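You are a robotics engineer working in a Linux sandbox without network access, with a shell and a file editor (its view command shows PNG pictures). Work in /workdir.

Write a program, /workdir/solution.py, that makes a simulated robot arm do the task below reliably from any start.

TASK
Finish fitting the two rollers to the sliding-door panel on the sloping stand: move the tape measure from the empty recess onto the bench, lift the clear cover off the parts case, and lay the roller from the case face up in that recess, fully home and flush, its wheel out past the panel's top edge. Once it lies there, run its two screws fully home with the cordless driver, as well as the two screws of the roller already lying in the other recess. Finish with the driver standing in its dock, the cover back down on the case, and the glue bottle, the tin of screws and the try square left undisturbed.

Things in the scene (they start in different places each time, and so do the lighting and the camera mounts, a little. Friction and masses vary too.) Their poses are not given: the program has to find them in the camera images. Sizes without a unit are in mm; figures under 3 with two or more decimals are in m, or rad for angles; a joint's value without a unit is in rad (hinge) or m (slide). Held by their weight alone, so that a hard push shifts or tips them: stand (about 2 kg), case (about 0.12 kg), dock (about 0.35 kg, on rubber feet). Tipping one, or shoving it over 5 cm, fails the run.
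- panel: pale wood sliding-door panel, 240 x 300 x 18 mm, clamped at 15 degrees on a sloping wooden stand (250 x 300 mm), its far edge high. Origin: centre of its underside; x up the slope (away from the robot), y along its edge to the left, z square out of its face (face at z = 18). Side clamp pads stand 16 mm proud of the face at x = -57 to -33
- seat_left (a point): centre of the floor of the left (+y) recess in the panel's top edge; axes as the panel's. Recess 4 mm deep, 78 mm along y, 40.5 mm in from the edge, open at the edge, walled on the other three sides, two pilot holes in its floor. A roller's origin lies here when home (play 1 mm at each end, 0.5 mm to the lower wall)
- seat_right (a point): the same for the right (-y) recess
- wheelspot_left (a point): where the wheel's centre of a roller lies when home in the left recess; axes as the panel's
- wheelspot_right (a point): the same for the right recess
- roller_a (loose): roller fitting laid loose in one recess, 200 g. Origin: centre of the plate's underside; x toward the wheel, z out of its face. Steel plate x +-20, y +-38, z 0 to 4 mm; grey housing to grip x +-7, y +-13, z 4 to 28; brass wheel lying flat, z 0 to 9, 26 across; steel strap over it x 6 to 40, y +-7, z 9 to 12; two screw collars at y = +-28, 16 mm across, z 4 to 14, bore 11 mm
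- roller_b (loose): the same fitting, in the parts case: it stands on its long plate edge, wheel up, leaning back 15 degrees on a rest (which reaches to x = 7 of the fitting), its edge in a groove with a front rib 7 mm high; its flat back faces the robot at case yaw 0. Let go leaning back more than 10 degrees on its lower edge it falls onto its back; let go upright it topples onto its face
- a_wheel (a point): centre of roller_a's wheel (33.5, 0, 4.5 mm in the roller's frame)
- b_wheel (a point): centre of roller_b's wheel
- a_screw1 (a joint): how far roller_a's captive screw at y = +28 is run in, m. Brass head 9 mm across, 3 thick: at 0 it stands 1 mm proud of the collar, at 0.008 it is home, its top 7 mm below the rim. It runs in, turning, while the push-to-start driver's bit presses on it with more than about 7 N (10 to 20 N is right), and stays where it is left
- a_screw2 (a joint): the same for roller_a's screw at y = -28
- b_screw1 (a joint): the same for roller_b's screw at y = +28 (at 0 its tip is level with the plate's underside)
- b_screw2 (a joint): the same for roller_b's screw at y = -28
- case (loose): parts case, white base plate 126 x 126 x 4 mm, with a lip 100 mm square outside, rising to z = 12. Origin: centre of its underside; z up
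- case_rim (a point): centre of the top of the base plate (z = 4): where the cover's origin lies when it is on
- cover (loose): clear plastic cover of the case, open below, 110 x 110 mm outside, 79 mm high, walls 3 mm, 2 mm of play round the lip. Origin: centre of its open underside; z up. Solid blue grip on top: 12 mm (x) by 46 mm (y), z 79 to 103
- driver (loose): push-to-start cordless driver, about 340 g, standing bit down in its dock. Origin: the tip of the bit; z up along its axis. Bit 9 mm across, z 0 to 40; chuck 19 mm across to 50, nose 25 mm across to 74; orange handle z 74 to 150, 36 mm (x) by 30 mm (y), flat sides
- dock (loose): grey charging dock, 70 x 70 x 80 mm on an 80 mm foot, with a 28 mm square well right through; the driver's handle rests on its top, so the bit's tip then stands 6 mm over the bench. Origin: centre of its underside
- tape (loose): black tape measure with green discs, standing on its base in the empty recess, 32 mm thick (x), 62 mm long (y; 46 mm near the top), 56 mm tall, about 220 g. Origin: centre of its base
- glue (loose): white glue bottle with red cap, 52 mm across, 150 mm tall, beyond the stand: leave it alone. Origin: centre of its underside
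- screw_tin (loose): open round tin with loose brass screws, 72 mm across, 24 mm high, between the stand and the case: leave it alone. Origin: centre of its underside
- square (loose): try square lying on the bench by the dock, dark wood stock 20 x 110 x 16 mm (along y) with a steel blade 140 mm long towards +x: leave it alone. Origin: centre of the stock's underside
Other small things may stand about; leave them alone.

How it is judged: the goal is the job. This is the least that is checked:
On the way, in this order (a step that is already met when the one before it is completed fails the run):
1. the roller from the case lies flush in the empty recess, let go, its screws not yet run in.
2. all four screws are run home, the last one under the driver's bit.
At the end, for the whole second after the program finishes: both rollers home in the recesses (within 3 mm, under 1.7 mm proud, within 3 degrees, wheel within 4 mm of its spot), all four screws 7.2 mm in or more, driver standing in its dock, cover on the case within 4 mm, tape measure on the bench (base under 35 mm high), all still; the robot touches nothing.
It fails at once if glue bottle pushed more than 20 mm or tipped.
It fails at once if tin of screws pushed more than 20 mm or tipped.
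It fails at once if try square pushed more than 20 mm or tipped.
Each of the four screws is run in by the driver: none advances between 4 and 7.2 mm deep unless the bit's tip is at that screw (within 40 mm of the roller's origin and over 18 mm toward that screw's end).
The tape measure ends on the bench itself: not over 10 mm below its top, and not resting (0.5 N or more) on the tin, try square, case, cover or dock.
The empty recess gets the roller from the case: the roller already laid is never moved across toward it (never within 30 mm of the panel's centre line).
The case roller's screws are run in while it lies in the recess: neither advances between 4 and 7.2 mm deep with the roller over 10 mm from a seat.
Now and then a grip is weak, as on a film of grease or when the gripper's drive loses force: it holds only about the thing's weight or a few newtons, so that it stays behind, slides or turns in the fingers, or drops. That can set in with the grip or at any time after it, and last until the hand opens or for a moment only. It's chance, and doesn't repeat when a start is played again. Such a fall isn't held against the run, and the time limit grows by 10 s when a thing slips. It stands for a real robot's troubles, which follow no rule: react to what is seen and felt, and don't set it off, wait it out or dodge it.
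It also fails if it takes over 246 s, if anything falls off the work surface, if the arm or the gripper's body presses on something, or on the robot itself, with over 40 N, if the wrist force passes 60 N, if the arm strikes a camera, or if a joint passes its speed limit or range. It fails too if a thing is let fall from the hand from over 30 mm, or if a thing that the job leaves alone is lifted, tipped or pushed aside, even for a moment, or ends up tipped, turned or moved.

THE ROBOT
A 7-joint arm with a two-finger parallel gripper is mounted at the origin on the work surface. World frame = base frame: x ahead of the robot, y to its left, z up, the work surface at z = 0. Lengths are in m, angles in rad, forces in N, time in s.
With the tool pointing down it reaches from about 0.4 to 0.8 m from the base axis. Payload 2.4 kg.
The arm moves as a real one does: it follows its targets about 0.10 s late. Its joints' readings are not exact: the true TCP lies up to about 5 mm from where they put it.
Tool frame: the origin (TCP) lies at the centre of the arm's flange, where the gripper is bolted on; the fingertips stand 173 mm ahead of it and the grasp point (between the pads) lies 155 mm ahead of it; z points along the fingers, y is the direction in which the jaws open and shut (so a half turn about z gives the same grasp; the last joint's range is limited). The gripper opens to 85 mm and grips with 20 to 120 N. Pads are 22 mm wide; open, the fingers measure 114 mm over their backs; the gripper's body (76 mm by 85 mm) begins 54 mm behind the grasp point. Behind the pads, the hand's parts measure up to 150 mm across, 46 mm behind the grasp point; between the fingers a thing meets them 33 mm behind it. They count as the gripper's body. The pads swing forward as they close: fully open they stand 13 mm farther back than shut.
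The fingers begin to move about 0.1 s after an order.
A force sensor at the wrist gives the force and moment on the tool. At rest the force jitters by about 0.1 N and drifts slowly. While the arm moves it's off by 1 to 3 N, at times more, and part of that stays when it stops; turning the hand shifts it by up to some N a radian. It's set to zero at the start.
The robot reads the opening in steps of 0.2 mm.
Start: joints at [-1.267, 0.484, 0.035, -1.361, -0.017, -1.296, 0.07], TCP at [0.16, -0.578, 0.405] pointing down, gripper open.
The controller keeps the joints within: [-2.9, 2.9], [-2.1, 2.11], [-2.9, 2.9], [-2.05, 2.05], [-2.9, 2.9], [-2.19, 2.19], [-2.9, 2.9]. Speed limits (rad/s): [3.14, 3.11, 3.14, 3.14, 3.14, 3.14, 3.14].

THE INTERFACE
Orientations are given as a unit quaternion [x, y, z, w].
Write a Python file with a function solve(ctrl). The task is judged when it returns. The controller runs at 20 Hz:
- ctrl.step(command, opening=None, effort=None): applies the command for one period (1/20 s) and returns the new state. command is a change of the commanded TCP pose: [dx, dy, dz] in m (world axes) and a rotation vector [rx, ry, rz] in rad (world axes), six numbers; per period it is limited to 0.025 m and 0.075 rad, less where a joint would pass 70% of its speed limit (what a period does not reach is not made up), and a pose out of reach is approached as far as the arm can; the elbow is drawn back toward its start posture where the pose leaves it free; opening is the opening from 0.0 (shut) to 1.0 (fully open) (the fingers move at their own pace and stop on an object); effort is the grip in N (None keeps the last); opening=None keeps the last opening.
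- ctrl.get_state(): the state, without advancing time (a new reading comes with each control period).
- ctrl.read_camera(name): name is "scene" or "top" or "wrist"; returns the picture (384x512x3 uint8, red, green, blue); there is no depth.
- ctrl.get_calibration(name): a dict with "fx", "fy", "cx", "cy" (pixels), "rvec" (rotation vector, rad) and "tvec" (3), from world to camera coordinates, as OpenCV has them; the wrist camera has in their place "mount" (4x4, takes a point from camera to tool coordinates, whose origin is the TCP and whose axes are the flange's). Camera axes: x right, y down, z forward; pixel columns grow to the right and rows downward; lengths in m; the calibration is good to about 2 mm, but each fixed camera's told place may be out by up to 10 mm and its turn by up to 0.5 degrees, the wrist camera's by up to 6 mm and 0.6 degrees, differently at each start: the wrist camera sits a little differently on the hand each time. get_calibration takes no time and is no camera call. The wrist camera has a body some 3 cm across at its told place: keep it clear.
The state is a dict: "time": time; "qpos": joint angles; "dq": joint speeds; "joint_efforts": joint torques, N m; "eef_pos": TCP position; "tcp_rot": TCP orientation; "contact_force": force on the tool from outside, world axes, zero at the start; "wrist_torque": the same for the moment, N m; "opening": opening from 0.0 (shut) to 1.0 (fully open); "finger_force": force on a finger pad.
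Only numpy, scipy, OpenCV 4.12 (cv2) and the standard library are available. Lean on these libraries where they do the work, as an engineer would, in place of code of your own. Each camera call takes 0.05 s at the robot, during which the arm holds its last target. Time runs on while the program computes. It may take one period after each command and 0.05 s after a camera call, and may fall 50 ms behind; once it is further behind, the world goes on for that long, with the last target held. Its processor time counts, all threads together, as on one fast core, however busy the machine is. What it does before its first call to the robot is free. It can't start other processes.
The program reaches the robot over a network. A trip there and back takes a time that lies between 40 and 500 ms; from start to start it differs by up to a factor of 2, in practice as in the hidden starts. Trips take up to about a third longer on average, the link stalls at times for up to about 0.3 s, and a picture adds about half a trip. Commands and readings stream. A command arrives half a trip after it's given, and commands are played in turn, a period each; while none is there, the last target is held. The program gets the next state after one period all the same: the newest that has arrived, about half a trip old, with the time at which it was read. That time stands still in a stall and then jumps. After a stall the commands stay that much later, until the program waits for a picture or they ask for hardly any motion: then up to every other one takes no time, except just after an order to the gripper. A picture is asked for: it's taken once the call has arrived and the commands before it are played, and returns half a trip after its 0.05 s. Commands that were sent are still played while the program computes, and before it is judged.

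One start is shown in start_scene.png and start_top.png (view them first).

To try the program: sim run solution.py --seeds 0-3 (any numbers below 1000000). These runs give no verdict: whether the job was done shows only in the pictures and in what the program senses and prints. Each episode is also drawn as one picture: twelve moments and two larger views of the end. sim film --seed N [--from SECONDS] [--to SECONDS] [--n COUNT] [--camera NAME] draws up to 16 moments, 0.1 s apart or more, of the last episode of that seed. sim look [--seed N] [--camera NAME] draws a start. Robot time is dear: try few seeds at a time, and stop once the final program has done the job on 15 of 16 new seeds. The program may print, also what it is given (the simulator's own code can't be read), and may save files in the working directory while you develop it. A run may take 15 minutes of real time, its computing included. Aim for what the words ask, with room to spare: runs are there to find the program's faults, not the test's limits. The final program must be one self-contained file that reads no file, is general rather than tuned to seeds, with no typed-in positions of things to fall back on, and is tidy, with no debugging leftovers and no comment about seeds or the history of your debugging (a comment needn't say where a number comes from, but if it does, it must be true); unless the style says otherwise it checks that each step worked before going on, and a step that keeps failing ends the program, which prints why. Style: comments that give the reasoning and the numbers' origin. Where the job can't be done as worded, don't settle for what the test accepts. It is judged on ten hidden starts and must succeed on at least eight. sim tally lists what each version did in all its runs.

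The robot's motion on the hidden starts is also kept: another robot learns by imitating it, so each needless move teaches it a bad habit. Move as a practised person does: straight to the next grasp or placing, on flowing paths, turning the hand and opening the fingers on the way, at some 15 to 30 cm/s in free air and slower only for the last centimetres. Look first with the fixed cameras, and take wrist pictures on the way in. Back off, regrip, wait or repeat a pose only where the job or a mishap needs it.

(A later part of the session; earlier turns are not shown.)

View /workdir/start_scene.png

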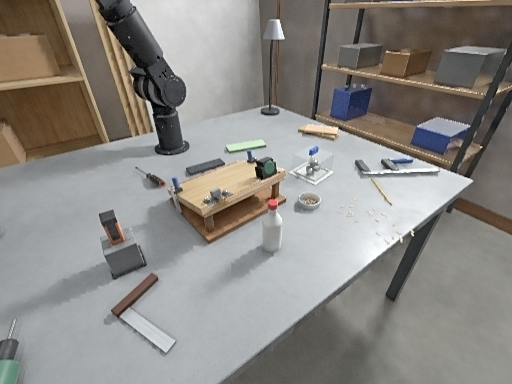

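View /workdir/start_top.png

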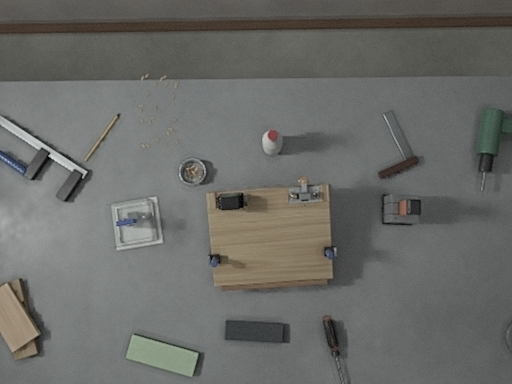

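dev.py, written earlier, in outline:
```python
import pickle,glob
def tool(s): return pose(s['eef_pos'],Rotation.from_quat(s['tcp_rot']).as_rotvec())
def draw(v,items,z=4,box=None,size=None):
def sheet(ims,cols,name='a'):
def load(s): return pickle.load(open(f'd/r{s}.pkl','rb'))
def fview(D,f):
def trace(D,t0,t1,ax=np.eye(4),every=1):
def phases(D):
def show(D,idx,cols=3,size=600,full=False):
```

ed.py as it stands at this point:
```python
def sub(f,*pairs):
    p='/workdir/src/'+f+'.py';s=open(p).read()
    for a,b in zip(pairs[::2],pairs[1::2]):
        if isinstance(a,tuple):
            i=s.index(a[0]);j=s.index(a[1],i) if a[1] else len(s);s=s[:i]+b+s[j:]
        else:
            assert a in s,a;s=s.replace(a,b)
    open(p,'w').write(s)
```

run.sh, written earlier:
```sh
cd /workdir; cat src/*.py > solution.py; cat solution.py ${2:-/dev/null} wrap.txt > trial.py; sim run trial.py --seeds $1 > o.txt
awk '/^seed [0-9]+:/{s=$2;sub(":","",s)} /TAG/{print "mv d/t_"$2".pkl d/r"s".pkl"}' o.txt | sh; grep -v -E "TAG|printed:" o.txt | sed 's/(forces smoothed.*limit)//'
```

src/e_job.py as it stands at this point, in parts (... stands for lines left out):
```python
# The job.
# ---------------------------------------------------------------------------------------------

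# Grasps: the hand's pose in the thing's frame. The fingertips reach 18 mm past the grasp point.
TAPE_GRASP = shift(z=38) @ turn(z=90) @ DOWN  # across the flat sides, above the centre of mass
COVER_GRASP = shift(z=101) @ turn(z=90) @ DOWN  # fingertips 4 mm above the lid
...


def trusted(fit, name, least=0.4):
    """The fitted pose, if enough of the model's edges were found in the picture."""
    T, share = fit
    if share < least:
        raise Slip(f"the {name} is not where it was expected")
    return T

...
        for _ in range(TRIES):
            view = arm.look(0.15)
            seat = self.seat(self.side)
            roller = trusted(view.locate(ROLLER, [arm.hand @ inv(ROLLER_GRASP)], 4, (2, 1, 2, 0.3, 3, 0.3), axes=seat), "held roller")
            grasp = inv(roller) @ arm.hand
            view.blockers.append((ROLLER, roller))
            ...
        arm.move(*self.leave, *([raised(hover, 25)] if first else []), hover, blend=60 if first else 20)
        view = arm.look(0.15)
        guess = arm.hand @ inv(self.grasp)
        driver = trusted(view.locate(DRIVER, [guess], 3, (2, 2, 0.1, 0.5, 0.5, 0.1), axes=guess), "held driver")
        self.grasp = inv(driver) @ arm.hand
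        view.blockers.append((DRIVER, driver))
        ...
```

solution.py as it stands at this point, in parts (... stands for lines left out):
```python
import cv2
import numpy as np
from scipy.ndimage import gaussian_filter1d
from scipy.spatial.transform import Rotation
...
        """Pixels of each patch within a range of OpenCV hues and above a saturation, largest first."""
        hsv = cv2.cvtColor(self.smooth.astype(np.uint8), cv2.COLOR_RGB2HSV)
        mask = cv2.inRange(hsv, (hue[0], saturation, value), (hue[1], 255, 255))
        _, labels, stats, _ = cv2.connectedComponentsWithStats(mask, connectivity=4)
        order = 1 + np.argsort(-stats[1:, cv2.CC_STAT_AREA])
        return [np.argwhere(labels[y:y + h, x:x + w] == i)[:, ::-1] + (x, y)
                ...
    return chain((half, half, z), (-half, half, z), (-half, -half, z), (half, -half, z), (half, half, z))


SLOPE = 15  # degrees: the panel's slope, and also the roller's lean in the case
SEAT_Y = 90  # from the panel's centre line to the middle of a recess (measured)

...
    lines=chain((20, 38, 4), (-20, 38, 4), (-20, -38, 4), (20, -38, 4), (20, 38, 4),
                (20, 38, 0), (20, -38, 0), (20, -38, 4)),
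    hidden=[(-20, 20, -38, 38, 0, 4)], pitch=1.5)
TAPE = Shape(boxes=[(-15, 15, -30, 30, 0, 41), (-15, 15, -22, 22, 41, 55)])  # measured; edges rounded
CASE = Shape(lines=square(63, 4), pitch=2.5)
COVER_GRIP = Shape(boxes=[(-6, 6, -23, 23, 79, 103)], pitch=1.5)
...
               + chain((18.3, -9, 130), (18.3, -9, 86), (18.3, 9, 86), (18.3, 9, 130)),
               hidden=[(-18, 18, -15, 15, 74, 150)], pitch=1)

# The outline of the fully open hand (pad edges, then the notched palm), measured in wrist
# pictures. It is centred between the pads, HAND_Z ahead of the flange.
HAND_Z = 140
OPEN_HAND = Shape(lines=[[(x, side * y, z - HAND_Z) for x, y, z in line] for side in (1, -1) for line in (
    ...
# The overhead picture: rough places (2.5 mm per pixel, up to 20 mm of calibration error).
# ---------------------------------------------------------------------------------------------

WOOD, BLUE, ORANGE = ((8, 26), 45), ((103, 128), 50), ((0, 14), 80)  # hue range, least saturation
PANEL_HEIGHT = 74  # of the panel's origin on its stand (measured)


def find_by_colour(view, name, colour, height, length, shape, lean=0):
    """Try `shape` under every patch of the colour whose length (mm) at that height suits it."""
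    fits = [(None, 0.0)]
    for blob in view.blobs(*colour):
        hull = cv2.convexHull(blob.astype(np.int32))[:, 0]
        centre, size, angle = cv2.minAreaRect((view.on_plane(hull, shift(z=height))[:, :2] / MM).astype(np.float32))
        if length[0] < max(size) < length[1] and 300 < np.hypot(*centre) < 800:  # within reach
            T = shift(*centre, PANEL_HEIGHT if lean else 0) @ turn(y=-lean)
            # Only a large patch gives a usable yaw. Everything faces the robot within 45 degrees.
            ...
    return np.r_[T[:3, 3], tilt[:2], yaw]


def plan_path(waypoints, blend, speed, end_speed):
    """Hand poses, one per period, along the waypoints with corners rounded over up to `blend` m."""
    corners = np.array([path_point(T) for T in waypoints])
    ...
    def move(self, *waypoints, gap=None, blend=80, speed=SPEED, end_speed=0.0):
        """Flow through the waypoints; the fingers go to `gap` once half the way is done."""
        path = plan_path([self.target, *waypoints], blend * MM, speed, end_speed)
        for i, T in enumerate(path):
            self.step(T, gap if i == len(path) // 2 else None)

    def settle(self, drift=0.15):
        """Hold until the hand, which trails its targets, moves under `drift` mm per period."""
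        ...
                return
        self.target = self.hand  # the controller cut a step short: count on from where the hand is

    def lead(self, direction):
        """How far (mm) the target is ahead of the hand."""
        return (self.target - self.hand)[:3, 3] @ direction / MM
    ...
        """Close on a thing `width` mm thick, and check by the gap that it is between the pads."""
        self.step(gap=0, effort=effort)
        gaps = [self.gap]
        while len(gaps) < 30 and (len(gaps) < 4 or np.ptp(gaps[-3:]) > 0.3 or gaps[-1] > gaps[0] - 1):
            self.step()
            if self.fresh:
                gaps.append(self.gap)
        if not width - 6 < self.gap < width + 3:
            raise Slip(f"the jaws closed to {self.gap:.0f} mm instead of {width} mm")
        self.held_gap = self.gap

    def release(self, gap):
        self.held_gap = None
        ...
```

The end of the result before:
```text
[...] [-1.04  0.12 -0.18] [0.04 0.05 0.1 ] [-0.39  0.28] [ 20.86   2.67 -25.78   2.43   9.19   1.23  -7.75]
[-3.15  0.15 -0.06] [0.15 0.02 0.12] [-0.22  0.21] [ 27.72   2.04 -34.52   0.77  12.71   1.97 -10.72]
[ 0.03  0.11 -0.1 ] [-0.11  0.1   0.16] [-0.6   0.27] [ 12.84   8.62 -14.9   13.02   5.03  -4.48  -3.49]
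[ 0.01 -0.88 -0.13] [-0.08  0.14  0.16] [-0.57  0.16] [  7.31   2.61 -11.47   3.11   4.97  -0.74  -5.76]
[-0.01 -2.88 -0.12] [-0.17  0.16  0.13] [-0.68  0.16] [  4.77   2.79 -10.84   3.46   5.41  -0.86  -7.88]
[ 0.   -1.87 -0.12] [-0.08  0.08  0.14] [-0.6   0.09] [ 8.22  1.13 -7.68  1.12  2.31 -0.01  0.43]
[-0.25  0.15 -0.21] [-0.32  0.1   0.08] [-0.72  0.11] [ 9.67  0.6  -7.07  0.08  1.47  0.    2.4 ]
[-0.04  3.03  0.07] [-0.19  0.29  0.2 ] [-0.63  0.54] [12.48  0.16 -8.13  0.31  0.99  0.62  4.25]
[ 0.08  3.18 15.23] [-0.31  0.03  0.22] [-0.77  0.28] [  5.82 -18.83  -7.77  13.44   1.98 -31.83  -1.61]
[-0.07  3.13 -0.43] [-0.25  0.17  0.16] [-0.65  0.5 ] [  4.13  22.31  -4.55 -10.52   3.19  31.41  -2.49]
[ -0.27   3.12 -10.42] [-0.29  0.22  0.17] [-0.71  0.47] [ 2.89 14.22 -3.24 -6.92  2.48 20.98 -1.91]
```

```bash
cd /workdir; export OPENBLAS_NUM_THREADS=1; cat > tune.py <<'E'
from dev import *
import sys
from scipy.optimize import least_squares
def geo(g):
    rb,zc,zn,xe,w,xi,zi,rc=g;P=[];T=[]
    def arc(r,z,a0,a1,n):
        a=np.radians(np.linspace(a0,a1,n));P.append(np.c_[r*np.cos(a),r*np.sin(a),z+0*a]);T.append(np.c_[-np.sin(a),np.cos(a),0*a])
    def ln(a,b,n): P.append(np.linspace(a,b,n));d=np.subtract(b,a);T.append(np.tile(d/np.linalg.norm(d),(n,1)))
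    arc(rb,0,-65,95,14)
    for a in np.radians([-72,102]): ln((rb*np.cos(a),rb*np.sin(a),2),(rb*np.cos(a),rb*np.sin(a),9),5)
    arc(rc,zc,45,70,4);arc(12.5,zn,-50,-20,7)
    ln((xe,-11,74),(xe,11,74),20);ln((xi,-7,zi),(xi,7,zi),14)
    for s in(1,-1): ln((xi,s*w,90),(xi,s*w,128),30)
    return np.vstack(P)*MM,np.vstack(T)*MM
seeds=sys.argv[1:];V=[];X=[]
for n,s in enumerate(seeds):
    D=load(s)
    for f in [f for f in D['F'] if f['shape']=='DRIVER'][:4]:
        v,H=wview(D,f['i']);d=H@inv(DRIVER_GRASP)@shift(z=2.5 if s in 'AB' else 0);V.append((n,v,d));o=offset(d,f['T'])
    X.append([o[0][0]-.31*o[0][2],o[0][1],o[1][0],o[1][1]])
g0=np.array([4,36,50,18,9,18.3,86,9.5]);x=np.r_[g0,np.ravel(X)]
Pz=lambda x,n,d:d@shift(*x[8+4*n:10+4*n])@turn(*x[10+4*n:12+4*n])
for it in range(4):
    p,t=geo(x[:8]);O=[]
    for n,v,d in V:
        T=Pz(x,n,d);px=v.project(apply(T,p));tg=v.project(apply(T,p+t))-px;nn=tg[:,::-1]*(-1,1)/np.linalg.norm(tg,axis=1)[:,None];e,st=v.edge_offsets(px,nn,2);O.append((px+e[:,None]*nn,nn,st))
    def res(x):
        p=geo(x[:8])[0];m=x[8:].reshape(-1,4)
        return np.r_[np.concatenate([((v.project(apply(Pz(x,n,d),p))-u)*nn).sum(1)*st for (n,v,d),(u,nn,st) in zip(V,O)]),(x[:8]-g0)*[.1,.05,.05,.1,.1,2,.05,2],m[:,3]*2]
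    x=least_squares(res,x,loss='soft_l1',f_scale=.3).x
print(x[:8]);print(x[8:].reshape(-1,4));r=res(x)[:len(V)*len(p)].reshape(len(V),-1);print(r.mean(0)[:36],np.median(abs(r)))
E
python3 tune.py A B
```

```text
[ 3.72 39.8  54.04 16.    8.55 17.51 90.05  9.52]
[[ 2.41 -0.43 -0.01  0.59]
 [ 0.13  2.15  1.14  0.01]]
[ 0.08  0.1   0.07  0.04 -0.16 -0.17 -0.15 -0.08 -0.01 -0.02  0.04  0.05  0.13  0.13  0.06  0.07  0.04  0.11  0.08  0.06  0.02 -0.02 -0.05 -0.13  0.04  0.06 -0.14 -0.01
 -0.21  0.34  0.09  0.08  0.09 -0.   -0.19  0.1 ] 0.10612688181562258
```

```bash
cd /workdir; export OPENBLAS_NUM_THREADS=1; cat >> dev.py <<'E'
def curves(seeds):
    ims=[]
    for s in seeds:
        D=load(s);L=D['L']
        for k,f in enumerate(D['F']):
            if f['shape']=='ROLLER' and any(g['shape']=='DRIVER' and g['i']==f['i'] for g in D['F']) and D['F'][k-1]['shape']!='ROLLER':
                R=f['T'][:3,:3];t=D['I'][f['i']][2]['time'];t1=D['I'][f['i']+1][2]['time'] if f['i']+1<len(D['I']) else 999
                ix=[i for i,l in enumerate(L) if t<l[2]['time']<t1 and 'advance' in l[3]]
                if not ix: continue
                S=[l[2] for l in L[ix[0]:ix[-1]]];F=np.array([x['contact_force']@R for x in S]);F-=np.median(F[:6],0);z=-np.array([x['eef_pos']@R[:,2] for x in S])*1e3;z-=z[max(0,np.argmax(F[:,2]>2)-1)]
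                im=np.full((230,400,3),255,np.uint8)
                for g in range(-2,11): cv2.line(im,(60+g*30,0),(60+g*30,230),(120,)*3 if g in(0,8) else (225,)*3)
                for g in range(-5,26,5): cv2.line(im,(0,180-g*7),(400,180-g*7),(120,)*3 if g==0 else (225,)*3)
                for j,c in enumerate([(255,0,0),(0,160,0),(0,0,255)]): cv2.polylines(im,[np.c_[60+z*30,180-F[:,j]*7].astype(np.int32)],False,c,1,cv2.LINE_AA)
                cv2.putText(im,f'{s} {t:.0f}',(2,12),0,.45,(0,0,0));ims.append(im)
    sheet(ims,4)
E
python3 -c "
from dev import *
curves('AB')"
```

View /workdir/pics/a.png

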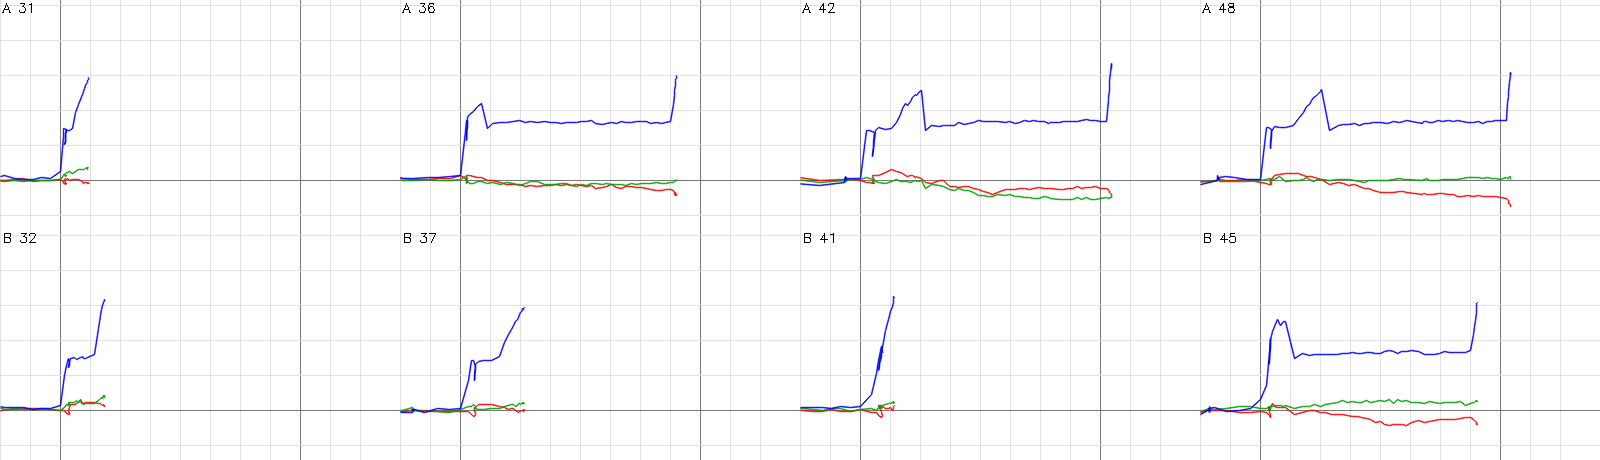

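```bash
cd /workdir; export OPENBLAS_NUM_THREADS=1; python3 - <<'E'
from ed import sub
sub('a_fit',
("    def blobs","        _, labels, stats"),'''    def mask(self, colour):
        """The pixels within a (lowest, highest) pair of OpenCV hue, saturation and value."""
        return cv2.inRange(cv2.cvtColor(self.smooth.astype(np.uint8), cv2.COLOR_RGB2HSV), *colour)

    def blobs(self, colour):
        """The pixels of each patch of the colour, largest first."""
''',"WithStats(mask,","WithStats(self.mask(colour),")
sub('c_top',("WOOD, BLUE","PANEL_HEIGHT"),"","view.blobs(*colour)","view.blobs(colour)")
sub('b_models',
"SLOPE = 15",'''# Colours, as wide ranges of OpenCV hue, saturation and value. They only nominate; edges decide.
WOOD = (8, 45, 40), (26, 255, 255)
BLUE = (103, 50, 40), (128, 255, 255)
ORANGE = (0, 80, 40), (14, 255, 255)
BRASS = (15, 70, 50), (32, 255, 255)
GREY = (0, 0, 0), (180, 55, 255)
BLACK = (0, 0, 0), (180, 255, 90)

SLOPE = 15''',
("TAPE = Shape","\n# The outline of"),'''BORES = Shape(cylinders=[(0, y, 5.3, 13.9, 14) for y in (28, -28)], pitch=0.7)  # as they show in pictures
CASE = Shape(lines=square(63, 4), pitch=2.5)
# These have rounded edges, so that they show up to 1 mm smaller than their stated sizes (measured).
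TAPE = Shape(boxes=[(-15, 15, -30, 30, 0, 41), (-15, 15, -22, 22, 41, 55)])
COVER_GRIP = Shape(boxes=[(-5.6, 5.6, -22.3, 22.3, 79, 102.5)], pitch=1.5)
DOCK_BOXES = [(-34.5, 34.5, -34.5, 34.5, 4, 79.6), (-39.6, 39.6, -39.6, 39.6, 0, 4)]
DOCK = Shape(boxes=DOCK_BOXES, lines=square(14, 80))
DOCK_WITH_DRIVER = Shape(boxes=DOCK_BOXES + [(-17.6, 17.6, -14.6, 14.6, 80, 155.5)], pitch=3)
WHOLE_DRIVER = Shape(boxes=[(-17.6, 17.6, -14.6, 14.6, 74, 149.5)],
                     cylinders=[(0, 0, 3.8, 0, 40), (0, 0, 9.5, 40, 50), (0, 0, 12.5, 50, 74)], pitch=1.5)
# The driver as the wrist camera sees it in the hand (measured): the bit, the chuck and nose, the
# handle's rounded lower edge and the black inlay on its front.
DRIVER = Shape(cylinders=[(0, 0, 3.75, 0, 40), (0, 0, 9.5, 40, 54), (0, 0, 12.5, 54, 74)],
               lines=[((16, -11, 74), (16, 11, 74))]
               + chain((17.5, -8.55, 128), (17.5, -8.55, 90), (17.5, 8.55, 90), (17.5, 8.55, 128)),
               hidden=[(-16, 16, -15, 15, 74, 150)], pitch=1)
''')
sub('d_arm',
'''        for i, T in enumerate(path):
            self.step(T, gap if i == len(path) // 2 else None)
''','''        limit = max(20, np.linalg.norm(self.force) + 10)  # N: beyond any load plus sensor error
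        for i, T in enumerate(path):
            self.step(T, gap if i == len(path) // 2 else None)
            if np.linalg.norm(self.force) > limit:
                self.back_off()
                raise Slip("the hand ran into something")

    def back_off(self):
        """Take the target back to the hand and 3 mm on, away from what it pushes against."""
        way = (self.hand - self.target)[:3, 3] + self.force / np.linalg.norm(self.force) * 3 * MM
        steps = int(np.linalg.norm(way) / 0.02) + 1
        for _ in range(steps):
            self.step(pose(way / steps) @ self.target)
''',
"    def lead(self",'''    def line_up(self, grasp):
        """Hold, 0.6 s at most, until the held thing is within 0.3 mm of its line of descent.

        The arm swings up to 1 mm wide after a move, and once a thing touches, friction keeps it there.
        """
        errors = [np.inf]
        while max(errors[-2:]) > 0.3 and len(errors) <= 12:
            self.step()
            errors.append(np.linalg.norm(offset(self.target @ inv(grasp), self.hand @ inv(grasp))[0][:2]))

    def lead(self''',
'''        self.held_gap = self.gap
''','''        if self.state["finger_force"] < 0.25 * effort:
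            raise Slip("the fingers did not build up their force")
        self.held_gap = self.gap
''',
"or gaps[-1] > gaps[0] - 1):",'''or gaps[-1] > gaps[0] - 1
                                  or self.state["finger_force"] < 0.25 * effort):''')
E
cat > src/e_job.py <<'E'


# ---------------------------------------------------------------------------------------------
# Grasps, and finding a thing again after it has slipped.
# ---------------------------------------------------------------------------------------------

# A grasp is the hand's pose in the thing's frame. The fingertips reach 18 mm past the grasp point.
TAPE_GRASP = shift(z=38) @ turn(z=90) @ DOWN  # across the flat sides, above the middle
COVER_GRASP = shift(z=101) @ turn(z=90) @ DOWN  # fingertips 4 mm above the lid
DRIVER_GRASP = shift(z=123) @ DOWN  # the handle's top stays 6 mm short of the palm
# Between case and recess the roller turns half round and pitches by 60 degrees. Held at a slant
# from the wheel's side it needs no regrip: the hand leans 26 degrees at the case and 34 at the
# panel, which stretches the arm about equally. The pads' lowest corner stays 2 mm above the collars.
ROLLER_GRASP = shift(4, 0, 36) @ turn(y=49) @ DOWN
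ROLLER_IN_CASE = shift(1, 0, 23.3) @ turn(z=180) @ turn(y=SLOPE - 90)  # measured

# How far a pose may be from its guess: mm along and degrees about x, y, z.
FROM_ABOVE = (20, 20, 4, 0.3, 0.3, 3)  # seen only by the overhead camera so far
SEEN_BEFORE = (4, 4, 2, 0.3, 0.3, 2)  # seen by the wrist camera, with the arm in another posture
FALLEN = (10, 10, 3, 5, 5, 10)

# A way of lying: the thing's pose on its support, a grasp for it, and its width between the pads.
Rest = namedtuple("Rest", "pose grasp width")
# `marks` are (point, radius, colour) patches that tell the thing from chance edges. Tape and cover
# are gripped lightly, so that they would give in the fingers rather than overload the wrist.
Part = namedtuple("Part", "name shape effort marks rests")

TAPE_PART = Part("tape measure", TAPE, 30, [((0, 0, 28), 13, BLACK)], [
    Rest(np.eye(4), TAPE_GRASP, 32),
    Rest(shift(-28, 0, 16) @ turn(y=90), shift(-8, 0, 28) @ turn(y=-90) @ turn(z=90) @ DOWN, 56),
    Rest(shift(0, 28, 31) @ turn(x=90), shift(0, 12, 24) @ turn(x=-90) @ turn(z=90) @ DOWN, 32),
    Rest(shift(z=56) @ DOWN, shift(z=18) @ turn(z=90), 32)])
COVER_PART = Part("cover", COVER_GRIP, 30, [((0, y, 97), 3, BLUE) for y in (0, -14, 14)],
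                  [Rest(np.eye(4), COVER_GRASP, 12)])
ROLLER_PART = Part("roller", ROLLER, 60, [((36, 0, 8), 10, BRASS), ((0, 0, 24), 6, GREY)],
                   [Rest(np.eye(4), shift(0, 0, 36.5) @ turn(y=20) @ DOWN, 26)])
# A lying driver is gripped at 45 degrees, so that the hand can stand it upright in the dock.
DRIVER_PART = Part("driver", WHOLE_DRIVER, 70, [((0, 0, 100), 16, ORANGE), ((0, 0, 60), 6, GREY)], [
    Rest(shift(112, 0, half) @ turn(y=-90) @ turn(z=roll),
         turn(z=-roll) @ shift(25 - half, 0, 122) @ turn(y=45) @ DOWN, width)
    for roll, half, width in ((0, 18, 30), (90, 15, 36))])


def trusted(fit, name, least=0.42):
    """The fitted pose, if enough of the model's edges were found in the picture."""
    T, share = fit
    if share < least:
        raise Slip(f"the {name} is not where it was expected")
    return T


def pivoted(T, point, axis, angles):
    """Copies of a pose, turned about one of its own axes through a point (mm) of it."""
    return [T @ shift(*point) @ turn(**{axis: a}) @ inv(shift(*point)) for a in angles]


def shows_marks(view, part, masks, T):
    """Whether the part's colours are in the picture where pose T puts them."""
    for (point, radius, _), mask in zip(part.marks, masks):
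        centre = apply(T, np.array(point) * MM)
        u, v = np.rint(view.project(centre)).astype(int)
        r = int(radius * MM * view.focal[0] / np.linalg.norm(centre - view.camera[:3, 3]))
        if not (r <= u < mask.shape[1] - r and r <= v < mask.shape[0] - r) \
                or np.mean(mask[v - r:v + r + 1, u - r:u + r + 1] > 0) < 0.2:
            return False
    return True


def find_fallen(view, part, panel, others):
    """Search a whole picture for the part lying on the bench or the panel, away from `others`.

    Returns the share of its edges found, its pose and its Rest.
    """
    masks = [view.mask(colour) for _, _, colour in part.marks]
    face = panel @ shift(z=18)
    cell = 32  # pixels
    fits = [(0.0, None, None)]
    for row, column in np.ndindex(masks[0].shape[0] // cell, masks[0].shape[1] // cell):
        coloured = np.argwhere(masks[0][row * cell:(row + 1) * cell, column * cell:(column + 1) * cell])
        if len(coloured) < 40:
            continue
        pixel = coloured.mean(0)[::-1] + (column * cell, row * cell)
        on_panel = (np.abs(apply(inv(face), view.on_plane(pixel, face))[:2]) < (0.14, 0.15)).all()
        support = face if on_panel else shift(z=BENCH_READING)
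        for rest in part.rests:
            mark = apply(rest.pose, np.array(part.marks[0][0]) * MM)
            anchor = support.copy()
            anchor[:3, 3] = view.on_plane(pixel, support @ pose(mark * UP))
            guesses = [anchor @ turn(z=a) @ pose(-mark) @ rest.pose for a in range(0, 360, 12)]
            for i, start in view.search(part.shape, guesses, 22, 2):
                T, share = view.refine(part.shape, start, guesses[i], (20, 20, 3, 4, 4, 10), support)
                if shows_marks(view, part, masks, T) and all(np.linalg.norm(offset(O, T)[0]) > 30 for O in others):
                    fits.append((share, T, rest))
    return max(fits, key=lambda fit: fit[0])


# ---------------------------------------------------------------------------------------------
# The job.
# ---------------------------------------------------------------------------------------------

BENCH_READING = 4  # mm: the bench's usual height by the arm's own readings (measured by touch)
OVERHEAD = 225  # mm: the hand's height for crossing the panel; nothing there reaches 170
PRESS = 15  # N: the middle of the driver's 10 to 20 N
HEAD_OUT, HEAD_HOME = 15, 7  # mm: the top of a screw's head above the roller's underside
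TRIES = 4


class Job:
    """Each step takes `again`: True after a mishap, when things may have moved or still be held."""

    def __init__(self, ctrl):
        self.arm = Arm(ctrl)
        top = self.arm.fixed_view("top")
        self.arm.calibrate_camera()
        self.panel, self.case, self.dock = find_panel(top), find_case(top), find_dock(top)
        self.side = tape_side(top, self.panel)
        self.bench = Bench(top)
        # Keep clear the stand and the case, and the room beyond each that the slanted hand needs.
        self.bench.reserve(self.panel, -145, 400, 175)
        self.bench.reserve(self.case, -65, 250, 65)
        self.top_error = np.eye(4)  # from the overhead camera's places to the arm's
        self.grasp = self.rest = None  # how the thing in the hand is held, and how it lay
        self.tape = self.seat(self.side)  # where each loose thing was last known to be
        self.cover = self.roller = self.driver = None
        # The new roller's screws come first: they stand at a known height, which gauges the bit's.
        self.screws = [(side, end) for side in (self.side, -self.side) for end in (self.side, -self.side)]
        self.gauged = False

    def run(self):
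        for step in (self.move_tape, self.uncover_case, self.fit_roller, self.run_screws, self.cover_case):
            for attempt in range(TRIES):
                try:
                    step(again=attempt > 0)
                    break
                except Slip as mishap:
                    print(f"{step.__name__}, try {attempt + 1}, at {self.arm.state['time']:.1f} s: {mishap}")
            else:
                raise Failure(f"{step.__name__} went wrong {TRIES} times")
        self.arm.move(raised(self.arm.target, 60))

    # -- Shared moves ---------------------------------------------------------------------------

    def seat(self, side):
        return self.panel @ seat_on_panel(side)

    def held(self):
        """The pose of the thing in the hand."""
        return self.arm.hand @ inv(self.grasp)

    def pick(self, part, T, rest, *via):
        """Come down on the thing at pose T, the last stretch straight, and grip it."""
        hand = T @ rest.grasp
        self.arm.move(*(via or [hand @ shift(z=-30)]), hand, blend=60)
        self.grasp, self.rest = rest.grasp, rest
        self.arm.grip(rest.width, part.effort)

    def set_down(self, spot, lift, height, blend):
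        """Carry the held thing through `lift` and at `height` to a spot, and lower it by touch."""
        hand = at_height(spot, BENCH_READING) @ self.rest.pose @ self.grasp
        self.arm.move(lift, at_height(hand, height), raised(hand, 6), blend=blend, end_speed=0.01)
        if not self.arm.feel(-UP, 20):
            raise Slip("the bench was not felt")
        print('bench', offset(hand, self.arm.hand)[0])  #D
        self.arm.release(self.rest.width + 22)
        return self.held()

    def retrieve(self, part, last, usual):
        """Find a thing that got away, and return its pose and Rest.

        Most often it has stayed where it `last` was, lying in the `usual` way.
        """
        arm = self.arm
        arm.release(max(usual.width, arm.gap) + 12)
        lost = arm.hand
        level = turn(z=path_point(lost)[5] / DEG) @ DOWN
        others = [self.seat(-self.side)] if part is ROLLER_PART else []
        masks_of = lambda view: [view.mask(colour) for _, _, colour in part.marks]
        # The second look is nearer the robot, where things end up that slide down the panel.
        for nearer, height in ((0, 250), (130, 330)):
            arm.move(at_height(arm.target, max(OVERHEAD, arm.target[2, 3] / MM)),
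                     at_height(shift(-nearer) @ pose(lost[:3, 3]) @ level, height), gap=FULL_GAP)
            view = arm.look()
            T, share = view.locate(part.shape, yawed(last, (0, -5, 5)), 10, SEEN_BEFORE)
            stayed = share * shows_marks(view, part, masks_of(view), T), T, usual
            # Even the exact pose shows only 55 to 90% of a model's edges, as many lack contrast.
            fallen = (0.0,) if stayed[0] > 0.55 else find_fallen(view, part, self.panel, others)
            print('retrieve', stayed[0], fallen[0])  #D
            share, T, rest = fallen if fallen[0] > stayed[0] + 0.05 else stayed
            if share > 0.45:
                return T, rest
        raise Failure(f"the {part.name} is lost, or lies in a way that the hand cannot pick up")

    def pick_again(self, part, T, rest):
        """Take a closer look at a retrieved thing, and grip it."""
        arm = self.arm
        if part is not ROLLER_PART:  # a half turn gives the same grip; only the roller's way round matters
            grasps = rest.grasp, rest.grasp @ turn(z=180)
            rest = rest._replace(grasp=min(grasps, key=lambda grasp: abs(wrist_twist(T @ grasp)) > 140))
        if not within_reach(T @ rest.grasp):
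            raise Failure(f"the {part.name} has fallen where the arm cannot grip it")
        above = raised(T @ rest.grasp, 65)
        arm.move(at_height(above, max(OVERHEAD, above[2, 3] / MM)), above, gap=rest.width + 18)
        T = trusted(arm.look().locate(part.shape, yawed(T, (0, -4, 4)), 10, FALLEN, depths=(-5, 0, 5)), part.name)
        self.pick(part, T, rest, raised(T @ rest.grasp, 35))
        return T

    # -- Tape measure and cover -----------------------------------------------------------------

    def move_tape(self, again):
        arm = self.arm
        if not again:
            self.pick_tape()
        elif not arm.held_gap:
            self.tape = self.pick_again(TAPE_PART, *self.retrieve(TAPE_PART, self.tape, self.rest or TAPE_PART.rests[0]))
        spot = self.bench.spot(55, self.tape, self.case) @ turn(z=heading(self.case))
        # Either way round will do: take the one that leaves the hand turned as the cover needs it.
        spot = max((spot, spot @ turn(z=180)), key=lambda T: (T @ self.rest.pose @ self.grasp)[1, 0])
        # Out of the recess square to the panel, so as not to catch its walls.
        lift = arm.target @ shift(z=min(arm.target[2, 3] / MM - OVERHEAD, 0))
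        self.set_down(self.top_error @ spot, lift, OVERHEAD, blend=80)
        self.bench.reserve(spot, -30, 30, 40)

    def pick_tape(self):
        arm, seat = self.arm, self.seat(self.side)
        above = seat @ shift(z=75) @ TAPE_GRASP
        arm.move(at_height(above, 255), above, gap=56, blend=200)
        view = arm.look()
        self.tape = trusted(view.locate(TAPE, yawed(seat, (0, -4, 4)), 28, FROM_ABOVE, axes=seat), "tape measure")
        view.blockers.append((TAPE, self.tape))
        guess = pose((self.tape - seat)[:3, 3]) @ self.panel
        panel = trusted(view.locate(PANEL, yawed(guess, (0, -0.7, 0.7)), 10, (8, 8, 3, 0.3, 0.3, 1),
                                    depths=range(-6, 7, 2), keep=5), "panel")
        # What the overhead camera got wrong about the panel, it got wrong about the rest too.
        self.top_error = pose((panel - self.panel)[:3, 3] * (1, 1, 0))
        self.panel = panel
        self.case, self.dock = (raised(self.top_error @ T, BENCH_READING) for T in (self.case, self.dock))
        self.pick(TAPE_PART, self.tape, TAPE_PART.rests[0], self.tape @ shift(z=45) @ TAPE_GRASP)

    def uncover_case(self, again):
        arm, upright = self.arm, COVER_PART.rests[0]
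        if not again:
            self.cover = self.case @ shift(z=4)
            arm.move(at_height(arm.target, 165), raised(self.cover @ COVER_GRASP, 55), gap=36)
            view = arm.look()
            self.case = trusted(view.locate(CASE, yawed(self.case, (0, -2, 2)), 18, FROM_ABOVE, depths=(-4, 0, 4)),
                                "case")
            self.cover = trusted(view.locate(COVER_GRIP, [self.case @ shift(z=4)], 5, (2, 2, 1, 0.1, 0.1, 2)), "cover")
            self.pick(COVER_PART, self.cover, upright)
        elif not arm.held_gap:
            self.cover = self.pick_again(COVER_PART, *self.retrieve(COVER_PART, self.cover, upright))
        self.park_cover()

    def park_cover(self):
        spot = self.top_error @ self.bench.spot(85, self.case) @ turn(z=heading(self.case))
        self.grasp = COVER_GRASP  # the cover is the same either way round
        # The roller's wheel stands 72 mm high, so the rim rises 75 mm before it swings aside.
        self.cover = self.set_down(spot, at_height(self.arm.target, 215), 215, blend=30)

    def cover_case(self, again):
        arm, upright = self.arm, COVER_PART.rests[0]
        if not again:
            arm.move(at_height(arm.target, OVERHEAD), at_height(self.cover @ COVER_GRASP, 210),
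                     self.cover @ COVER_GRASP, gap=36, blend=60)
            self.grasp, self.rest = COVER_GRASP, upright
            arm.grip(upright.width, COVER_PART.effort)
        else:
            if not arm.held_gap:
                self.cover = self.pick_again(COVER_PART, *self.retrieve(COVER_PART, self.cover, upright))
                askew = np.linalg.norm(offset(self.case, self.cover)[0]) < 130  # it lay partly on the case
            else:
                askew = True
            if askew:  # standing it on the bench squares it up again
                self.park_cover()
                self.cover = self.pick_again(COVER_PART, self.cover, upright)
            self.grasp = COVER_GRASP
        # 70 mm up, the rim clears the tape measure too, should that stand on the way.
        hover = self.case @ shift(z=70) @ COVER_GRASP
        arm.move(at_height(arm.target, 185), hover, blend=40)
        for _ in range(3):
            view = arm.look()
            # The jaws fix the cover's place across the grip; along it, it may have slid.
            cover, _ = view.locate(COVER_GRIP, [self.held()], 4, (0.2, 2, 0.3, 0.1, 0.1, 0.1), axes=self.held())
            self.grasp = inv(cover) @ arm.hand
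            view.blockers.append((COVER_GRIP, cover))
            self.case = trusted(view.locate(CASE, yawed(self.case, range(-6, 7, 2)), 18, (9, 9, 0.5, 0.1, 0.1, 3)),
                                "case")
            arm.move(self.case @ shift(z=45) @ self.grasp, self.case @ shift(z=16) @ self.grasp, end_speed=0.012)
            arm.feel(-UP, 20, speed=12)
            print('covered', offset(self.case, self.held())[0], offset(COVER_GRASP, self.grasp)[0])  #D
            if offset(self.case, self.held())[0][2] < 9.5:  # 4 mm when down, 12 when caught on the lip
                break
            arm.move(raised(arm.target, 35))
        else:
            raise Slip("the cover keeps catching on the lip")
        arm.release(36)
        view = arm.look()
        self.cover = self.held()
        self.case = trusted(view.locate(CASE, [self.case], 6, SEEN_BEFORE), "case")
        self.cover = trusted(view.locate(COVER_GRIP, [self.cover], 6, SEEN_BEFORE), "cover")
        print('cover', offset(self.case, self.cover)[0])  #D
        if np.linalg.norm(offset(self.case @ shift(z=4), self.cover)[0]) > 4:
            raise Slip("the cover is not down on the case")

    # -- Roller ---------------------------------------------------------------------------------

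    def fit_roller(self, again):
        arm, in_case = self.arm, Rest(ROLLER_IN_CASE, ROLLER_GRASP, 26)
        if not again:
            self.roller, self.rest = self.case @ ROLLER_IN_CASE, in_case
            above = raised(self.roller @ ROLLER_GRASP, 60)
            arm.move(at_height(arm.target, 165), at_height(above, 155), above, gap=38)
            view = arm.look()
            case = trusted(view.locate(CASE, [self.case], 8, SEEN_BEFORE, depths=(-3, 0, 3)), "case")
            self.roller = trusted(view.locate(ROLLER, [case @ ROLLER_IN_CASE], 12, (3, 5, 1, 0.5, 1, 2), axes=case),
                                  "roller")
            self.pick(ROLLER_PART, self.roller, in_case, raised(self.roller @ ROLLER_GRASP, 30))
            # Up along the rest and out of the groove, then upright, which draws the arm back in.
            way = [self.roller @ shift(40) @ ROLLER_GRASP, at_height(case @ turn(z=150) @ DOWN, 205)]
        else:
            if not arm.held_gap:
                self.roller = self.pick_again(ROLLER_PART, *self.retrieve(ROLLER_PART, self.roller, self.rest))
            way = [at_height(arm.target, 215)]
        hover = self.seat(self.side) @ shift(3, 0, 22) @ self.grasp
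        arm.move(*way, raised(hover, 45), hover)
        # The play is 1 mm at each end. Should the plate catch on the rim, try again a little aside.
        for aside in (0, 0, 1, -1):
            seat = self.sight_recess()
            if self.lay_roller(seat @ shift(y=aside)):
                break
            arm.move(seat @ shift(3, 0, 22) @ self.grasp)
        else:
            raise Slip("the roller does not go down into the recess")
        arm.release(38)
        self.roller, self.rest = seat, ROLLER_PART.rests[0]
        position, rotation = offset(seat, trusted(arm.look().locate(ROLLER, [seat], 6, (3, 3, 3, 2, 2, 2), axes=seat),
                                                  "roller"))
        print('laid', position, rotation)  #D
        if (np.abs(position) > (3, 1.8, 1.7)).any() or np.abs(rotation).max() > 2.5:
            raise Slip("the roller does not lie flush")

    def sight_recess(self):
        """Measure the held roller and the recess in one picture, so that the camera's errors cancel."""
        arm, seat = self.arm, self.seat(self.side)
        for _ in range(3):
            view = arm.look(0.15)
            expected = self.held()
            fit = view.locate(ROLLER, [expected], 4, (2, 1, 2, 0.5, 3, 0.5), axes=seat)
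            if fit[1] < 0.58:  # it may have slid, or swung about the pinched corner of its housing
                swung = view.locate(ROLLER, pivoted(expected, (4, 0, 25), "y", range(-30, 91, 5)), 9,
                                    (5, 1, 5, 1, 5, 1), axes=seat, depths=(-5, 0, 5), keep=6)
                fit = swung if swung[1] > fit[1] + 0.03 else fit
            roller = trusted(fit, "held roller")
            self.grasp = inv(roller) @ arm.hand
            print('held', *offset(expected, roller), round(fit[1], 2))  #D
            if np.linalg.norm(offset(expected, roller)[1]) < 6:
                break
            hover = seat @ shift(3, 0, 22) @ self.grasp
            if not within_reach(hover):
                raise Failure("the roller has turned so far in the fingers that the arm cannot lay it")
            arm.move(hover)
        view.blockers.append((ROLLER, roller))
        seat = trusted(view.locate(SEAT[self.side], [seat], 12, (4, 4, 3, 0.2, 0.2, 0.5), axes=seat,
                                   depths=range(-9, 10, 3), keep=6), "recess", 0.5)
        print('seat', *offset(self.seat(self.side), seat))  #D
        self.panel = seat @ inv(seat_on_panel(self.side))
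        return seat

    def lay_roller(self, seat):
        """Lower the roller 2 mm short of home, toward the open edge, and slide it to the lower wall.

        Only a plate that is down in the recess meets that wall, so feeling it proves the fit.
        """
        arm = self.arm
        arm.move(seat @ shift(2, 0, 12) @ self.grasp, seat @ shift(2, 0, 6) @ self.grasp, end_speed=0.01)
        arm.line_up(self.grasp)
        down = arm.feel(-seat[:3, 2], 12)
        print('floor', down, offset(seat, self.held())[0])  #D
        home = down and offset(seat, self.held())[0][2] < 2.2 and arm.feel(-seat[:3, 0], 8, speed=7, force=4)
        print('wall', home, offset(seat, self.held())[0])  #D
        return home

    # -- Screws ---------------------------------------------------------------------------------

    def run_screws(self, again):
        arm = self.arm
        if again and self.driver is not None:
            # Whatever went wrong, the way to a good grip is to stand the driver in its dock first.
            if not arm.held_gap:
                docked = Rest(shift(z=6), DRIVER_GRASP, 30)
                T, rest = self.retrieve(DRIVER_PART, self.driver, docked)
                if rest is not docked:
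                    self.pick_again(DRIVER_PART, T, rest)
            if arm.held_gap:
                self.dock_driver()
        if self.screws:
            way = self.take_driver()
            while self.screws:
                way = self.run_screw(*self.screws[0], way)
                del self.screws[0]
            self.dock_driver()

    def take_driver(self):
        """Grip the docked driver, and return the waypoints that bring it over the first screw."""
        arm = self.arm
        arm.move(at_height(arm.target, OVERHEAD + 5), self.dock @ shift(z=86) @ DRIVER_GRASP, gap=50)
        view = arm.look()
        # The well is square, so a driver that was put back after a fall may stand a quarter turn round.
        quarters = (0,) if self.driver is None else (0, -90)
        guesses = yawed(self.dock, [quarter + a for quarter in quarters for a in (0, -3, 3)])
        self.dock = trusted(view.locate(DOCK_WITH_DRIVER, guesses, 25, FROM_ABOVE, keep=5), "dock")
        view.blockers.append((DOCK, self.dock))
        self.driver = trusted(view.locate(WHOLE_DRIVER, yawed(self.dock @ shift(z=6), (0, -5, 5)), 3,
                                          (1, 1, 0.3, 0.1, 0.1, 5)), "driver")
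        self.pick(DRIVER_PART, self.driver, Rest(shift(z=6), DRIVER_GRASP, 30), raised(self.driver @ DRIVER_GRASP, 55))
        return [raised(arm.target, 170), raised(self.hover_by_screw(*self.screws[0]), 25)]

    def hover_by_screw(self, side, end):
        """Down-slope of the screw and above the housing: the bit shows against wood and hides nothing."""
        return self.seat(side) @ shift(-20, 28 * end, 36) @ self.grasp

    def sight_driver(self, view):
        """Measure how the driver sits in the jaws, often a degree askew. True if it has shifted."""
        expected = self.held()
        # Its depth is poorly seen from behind, and is kept unless the picture clearly says otherwise.
        fit = view.locate(DRIVER, pivoted(expected, (0, 0, 123), "x", (0, -1.2, 1.2)), 3, (3, 3, 0.1, 1.5, 1, 0.1),
                          axes=expected)
        if fit[1] < 0.65:
            guesses = [T @ shift(z=z) for T in pivoted(expected, (0, 0, 123), "y", range(-24, 25, 3))
                       for z in range(-24, 9, 4)]
            slid = view.locate(DRIVER, guesses, 8, (8, 3, 3, 1.5, 3, 0.1), axes=expected, keep=8)
            fit = slid if slid[1] > fit[1] + 0.05 else fit
        driver = trusted(fit, "held driver")
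        self.grasp = inv(driver) @ self.arm.hand
        view.blockers.append((WHOLE_DRIVER, driver))
        print('tip', *offset(self.arm.hand @ inv(DRIVER_GRASP), driver), round(fit[1], 2), end=' ')  #D
        return np.linalg.norm(offset(expected, driver)[0]) > 5

    def run_screw(self, side, end, way):
        """Run one screw home, and return the waypoint that draws the bit out of its collar."""
        arm = self.arm
        # The bit has 1 mm of play in the bore. Should it stop on the rim, look again, then try aside.
        for aside in ((0, 0), (0, 0), (-1, 0), (1, 0), (0, 1), (0, -1)):
            arm.move(*way, self.hover_by_screw(side, end), blend=60 if len(way) > 1 else 14)
            view = arm.look(0.15)
            if self.sight_driver(view):
                raise Slip("the driver has shifted in the fingers")
            seat = self.seat(side)
            roller = trusted(view.locate(ROLLER, [seat], 8, (4, 4, 0.1 if self.gauged else 2, 0.1, 0.1, 1), axes=seat),
                             "roller")
            # Shadows pull the whole outline aside by up to 1 mm; the bores themselves are what counts.
            roller, _ = view.locate(BORES, [roller], 1, (1, 1, 0.01, 0.01, 0.01, 1), axes=seat)
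            screw = roller @ shift(0, 28 * end, HEAD_OUT)
            screw[:3, :3] = seat[:3, :3]
            aim = self.touch_screw(screw @ shift(*aside), view.camera[:3, 3])
            depth = self.press(aim)
            print('roller', offset(seat, roller)[0], 'depth', round(depth, 2))  #D
            way = [aim @ shift(z=22) @ self.grasp]
            error = depth - (HEAD_OUT - HEAD_HOME)
            if error > -1.5:  # past the rim, 7 mm higher, only the end of its travel stops a screw
                self.panel = self.panel @ shift(z=-error)
                return way
        raise Failure("the bit keeps stopping on a screw's collar")

    def touch_screw(self, screw, eye):
        """Bring the bit to the screw's head, and return the head's pose."""
        arm, down = self.arm, -screw[:3, 2]
        standoff = 1.5 if self.gauged else 4
        arm.move(screw @ shift(z=standoff + 8) @ self.grasp, screw @ shift(z=standoff) @ self.grasp, end_speed=0.006)
        arm.line_up(self.grasp)
        if self.gauged:
            return screw
        if not arm.feel(down, 12, speed=6, force=2.5):
            raise Slip("the bit did not meet the screw")
        # The picture fixed the line of sight to the screw; the touch tells how far along it lies.
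        # That line slants 18 degrees, so each mm of depth moves the aim by a third of a mm.
        sight = screw[:3, 3] - eye
        print('touch', offset(screw, self.held())[0], end=' ')  #D
        screw = pose(sight / (sight @ down) * ((self.held() - screw)[:3, 3] @ down)) @ screw
        self.panel = self.panel @ shift(z=offset(self.seat(self.side), screw)[0][2] - HEAD_OUT)
        self.gauged = True
        arm.move(screw @ shift(z=0.8) @ self.grasp)  # friction would hold the bit where it touched
        arm.line_up(self.grasp)
        arm.settle(0.05)
        return screw

    def press(self, screw):
        """Push along the screw until it goes no farther; return the depth (mm) below `screw`."""
        arm, down = self.arm, -screw[:3, 2]
        zero = arm.force @ down
        depths, slack = [], 0
        for _ in range(200):
            push = zero - arm.force @ down
            depths.append(-offset(screw, self.held())[0][2] - 0.02 * push)  # the grip gives 0.3 mm at 15 N
            if push > 11 and len(depths) > 8 and depths[-1] - depths[-8] < 0.1:
                return depths[-1]
            # A screw turns only above 7 N. Going deeper against less, the fingers slide on the handle.
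            slack += (depths[-1] - depths[-2]) * (1.5 < push < 5.5) if len(depths) > 1 else 0
            if slack > 2 or depths[-1] > HEAD_OUT - HEAD_HOME + 2.5:
                raise Slip("the driver slides in the fingers")
            # Feed briskly in the bore, and gently at its mouth and its end, where the bit may stop dead.
            gain = 2.0 if 2.3 < depths[-1] < 5 and push > 5.5 else 0.6  # mm/s per N
            arm.advance(down, np.clip(gain * (PRESS - push), -5, 11 if push > 5.5 else 6) * PERIOD)
        raise Slip("the screw does not come to a stop")

    def dock_driver(self):
        arm = self.arm
        # Draw the bit straight out first, and keep it 180 mm up until it is over the dock.
        out = pose(self.held()[:3, 2] * 30 * MM) @ arm.target if self.held()[2, 2] > 0.8 else raised(arm.target, 30)
        # A fallen driver is held at a slant: the hand then leans to the right, away from the stand.
        quarter = turn(z=0 if self.rest.grasp is DRIVER_GRASP else -90 - path_point(self.grasp)[5] / DEG)
        hover = self.dock @ quarter @ shift(-15, 0, 112)
        arm.move(out, raised(out, max(175 - (out @ inv(self.grasp))[2, 3] / MM, 5)),
                 raised(hover, 70) @ self.grasp, hover @ self.grasp, blend=60)
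        view = arm.look()
        if self.sight_driver(view):
            arm.move(hover @ self.grasp)
            view = arm.look()
            self.sight_driver(view)
        self.dock = trusted(view.locate(DOCK, yawed(self.dock, (0, -3, 3)), 12, (5, 5, 0.5, 0.1, 0.1, 2)), "dock")
        well = self.dock @ quarter
        # The nose, with 1.5 mm of play, reaches the well when the tip is 30 mm up.
        arm.move(well @ shift(z=88) @ self.grasp, well @ shift(z=35) @ self.grasp, end_speed=0.015)
        for aside in ((1.5, 0), (-1.5, 0), (0, 1.5), (0, -1.5), None):
            arm.feel(-UP, 42, speed=15, force=4)
            print('docked', offset(well, self.held())[0])  #D
            if offset(well, self.held())[0][2] < 16:
                break
            if aside is None:
                raise Slip("the driver does not go down into its dock")
            arm.move(raised(arm.target, 3), at_height(well @ shift(*aside), self.held()[2, 3] / MM + 3) @ self.grasp)
        self.driver = well @ shift(z=6)
        arm.release(self.rest.width + 20)


def solve(ctrl):
    try:
        Job(ctrl).run()
        print("Done: both rollers are screwed home, the driver is docked and the case is covered.")
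    except Failure as failure:
        print(f"Stopped: {failure}")
E
python3 - <<'E'
from ed import sub
sub('a_fit',"import cv2\n","from collections import namedtuple\n\nimport cv2\n")
sub('d_arm',"def plan_path",'''def wrist_twist(T):
    """About how far (degrees) the last joint is from mid-range with the hand at T."""
    return (path_point(T)[5] - np.arctan2(T[1, 3], T[0, 3])) / DEG


def within_reach(T):
    """Shoulder height (268 mm), wrist to grasp point (296) and arm length (847) were fitted to joint readings."""
    stretch = np.linalg.norm((T @ shift(z=-296))[:3, 3] / MM - 268 * UP)
    return 445 < stretch < 840 and abs(wrist_twist(T)) < 163


def plan_path''')
E
time sh run.sh 0-3
```

```text
seed 0: ran (66.53 s, 0.36 s of it while the program computed)
  peaks : {'wrist_N': 15.82, 'joint_speed': 0.38}
    bench [-0.  -0.2 -3. ]
    bench [ 0.  -0.   1.1]
    held [-1.  -0.7 -0.9] [-0.1  0.6 -0.1] 0.68
    seat [-2.9 -0.9  2.5] [-0.   0.  -0.9]
    floor True [ 1.9 -0.1 -0.6]
    wall True [-1.  -0.1 -0.5]
    laid [-0.7  0.4 -0.5] [ 0.4 -0.8 -0.5]
    tip [ 0.3 -0.6  0. ] [ 0.   0.4 -0. ] 0.92 touch [ 0.1 -0.   1.8] roller [ 0.4  1.7 -1.8] depth 7.94
    tip [ 0.1 -0.7  0. ] [-0.   0.5 -0. ] 0.89 roller [-0.5  2.  -0. ] depth 8.1
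    tip [ 0.2 -0.6  0. ] [ 0.   0.4 -0. ] 0.92 roller [ 1.1  1.4 -0. ] depth 8.11
    tip [ 0.2 -0.6  0. ] [ 0.   0.5 -0. ] 0.93 roller [ 0.   1.7 -0. ] depth 8.06
    tip [ 0.2 -0.5  0. ] [ 0.   0.5 -0. ] 0.93 docked [ 0.  -0.1  6.4]
    covered [-0.1 -0.   4.4] [-1.  -0.2  0.1]
    cover [ 0.7 -1.2  4.3]
    Done: both rollers are screwed home, the driver is docked and the case is covered.
seed 1: ran (68.64 s, 0.3 s of it while the program computed)
  peaks : {'wrist_N': 18.9, 'joint_speed': 0.44}
    bench [-0.1 -0.1 -1.2]
    bench [0.  0.  0.1]
    held [-1.8 -0.2  1. ] [0.6 0.5 0.2] 0.68
    seat [-3.8 -8.8  3. ] [-0.  -0.1 -0.2]
    floor True [ 2.2 -0.1 -0.8]
    wall True [-2.1 -0.1 -0.6]
    laid [1.5 0.5 0.2] [-0.1 -0.9  0.5]
    tip [ 0.3 -0.4  0. ] [0.2 0.5 0. ] 0.87 touch [ 0.2 -0.1 -2.4] roller [-0.8  0.5 -0.9] depth 7.88
    tip [ 0.1 -0.9  0. ] [-0.1  0.7  0. ] 0.89 roller [-1.   0.6 -0. ] depth 8.17
    tip [ 0.  -0.5  0. ] [0.1 0.7 0. ] 0.89 roller [ 0.1 -0.1 -0. ] depth 8.23
    tip [ 0.1 -1.   0.1] [-0.1  0.7  0. ] 0.87 roller [ 0.5 -0.3 -0. ] depth 8.06
    tip [ 0.4 -0.6  0.1] [0.1 0.6 0. ] 0.9 docked [-0.  -0.1  6.5]
    covered [-0.   0.   4.1] [-1.1 -0.1 -0. ]
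    cover [ 0.6 -0.2  4.2]
    Done: both rollers are screwed home, the driver is docked and the case is covered.
seed 2: ran (67.66 s, 0.32 s of it while the program computed)
  peaks : {'wrist_N': 21.49, 'joint_speed': 0.4}
    bench [-0.1 -0.   1.3]
    bench [0.  0.  0.6]
    held [-1.8 -0.4 -1.5] [-0.2  0.7  0. ] 0.62
    seat [-3.1  2.3  1.3] [-0.1  0.  -0.2]
    floor True [ 1.7 -0.1 -0.4]
    wall True [-1.7 -0.1 -0.1]
    laid [1.8 0.7 0.1] [ 0.7  0.2 -0.4]
    tip [ 0.2 -0.8 -0. ] [ 0.1  0.5 -0. ] 0.93 touch [ 0.9 -0.2 -1.1] roller [-0.9  0.9  0.2] depth 7.88
    tip [ 0.1 -0.9 -0. ] [ 0.1  0.5 -0. ] 0.92 roller [-0.7  0.9 -0. ] depth 7.93
    tip [ 0.  -0.9 -0. ] [ 0.   0.5 -0. ] 0.91 roller [0.3 1.8 0. ] depth 7.77
    tip [ 0.1 -0.9 -0. ] [ 0.   0.5 -0. ] 0.91 roller [ 0.4  1.8 -0. ] depth 7.85
    tip [ 0.1 -1.   0. ] [-0.   0.5 -0. ] 0.87 docked [ 0.1 -0.2  6.5]
    covered [0.  0.  4.5] [-0.9 -0.2  0. ]
    cover [ 0.7 -0.4  5.5]
    Done: both rollers are screwed home, the driver is docked and the case is covered.
seed 3: ran (66.91 s, 0.23 s of it while the program computed)
  peaks : {'wrist_N': 22.9, 'joint_speed': 0.41}
    bench [-0.1 -0.   0.8]
    bench [0.1 0.1 0.1]
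    held [-0.5 -0.4 -0.5] [ 0.5  0.7 -0.1] 0.69
    seat [-3.3  2.6  1.2] [-0.1 -0.  -0.2]
    floor True [ 1.8 -0.2 -0.5]
    wall True [-1.1 -0.1 -0.2]
    laid [-0.7  0.5 -0.5] [ 0.5 -0.8 -0.8]
    tip [ 0.7 -0.5  0. ] [-0.   0.5 -0. ] 0.91 touch [ 0.1 -0.1  0.2] roller [-0.9  1.   0.2] depth 7.88
    tip [ 0.6 -0.7  0. ] [-0.1  0.6 -0. ] 0.93 roller [-0.5  1.9 -0. ] depth 7.92
    tip [ 0.6 -0.6  0. ] [-0.   0.6 -0. ] 0.92 roller [ 0.5  1.4 -0. ] depth 7.71
    tip [ 0.6 -0.7  0. ] [-0.1  0.6 -0. ] 0.94 roller [ 0.9  1.2 -0. ] depth 7.82
    tip [ 0.7 -0.7  0. ] [-0.1  0.6 -0. ] 0.93 docked [ 0.1 -0.2  6.7]
    covered [-0.   0.   4.1] [-1.2 -0.2  0. ]
    cover [ 0.3 -0.6  4.6]
    Done: both rollers are screwed home, the driver is docked and the case is covered.
seed 0 drawn, picture: /workdir/pics/film_29_0.png
seed 1 drawn, picture: /workdir/pics/film_29_1.png
seed 2 drawn, picture: /workdir/pics/film_29_2.png
seed 3 drawn, picture: /workdir/pics/film_29_3.png
4 run

real	5m1.898s
user	0m0.140s
sys	0m0.111s
```

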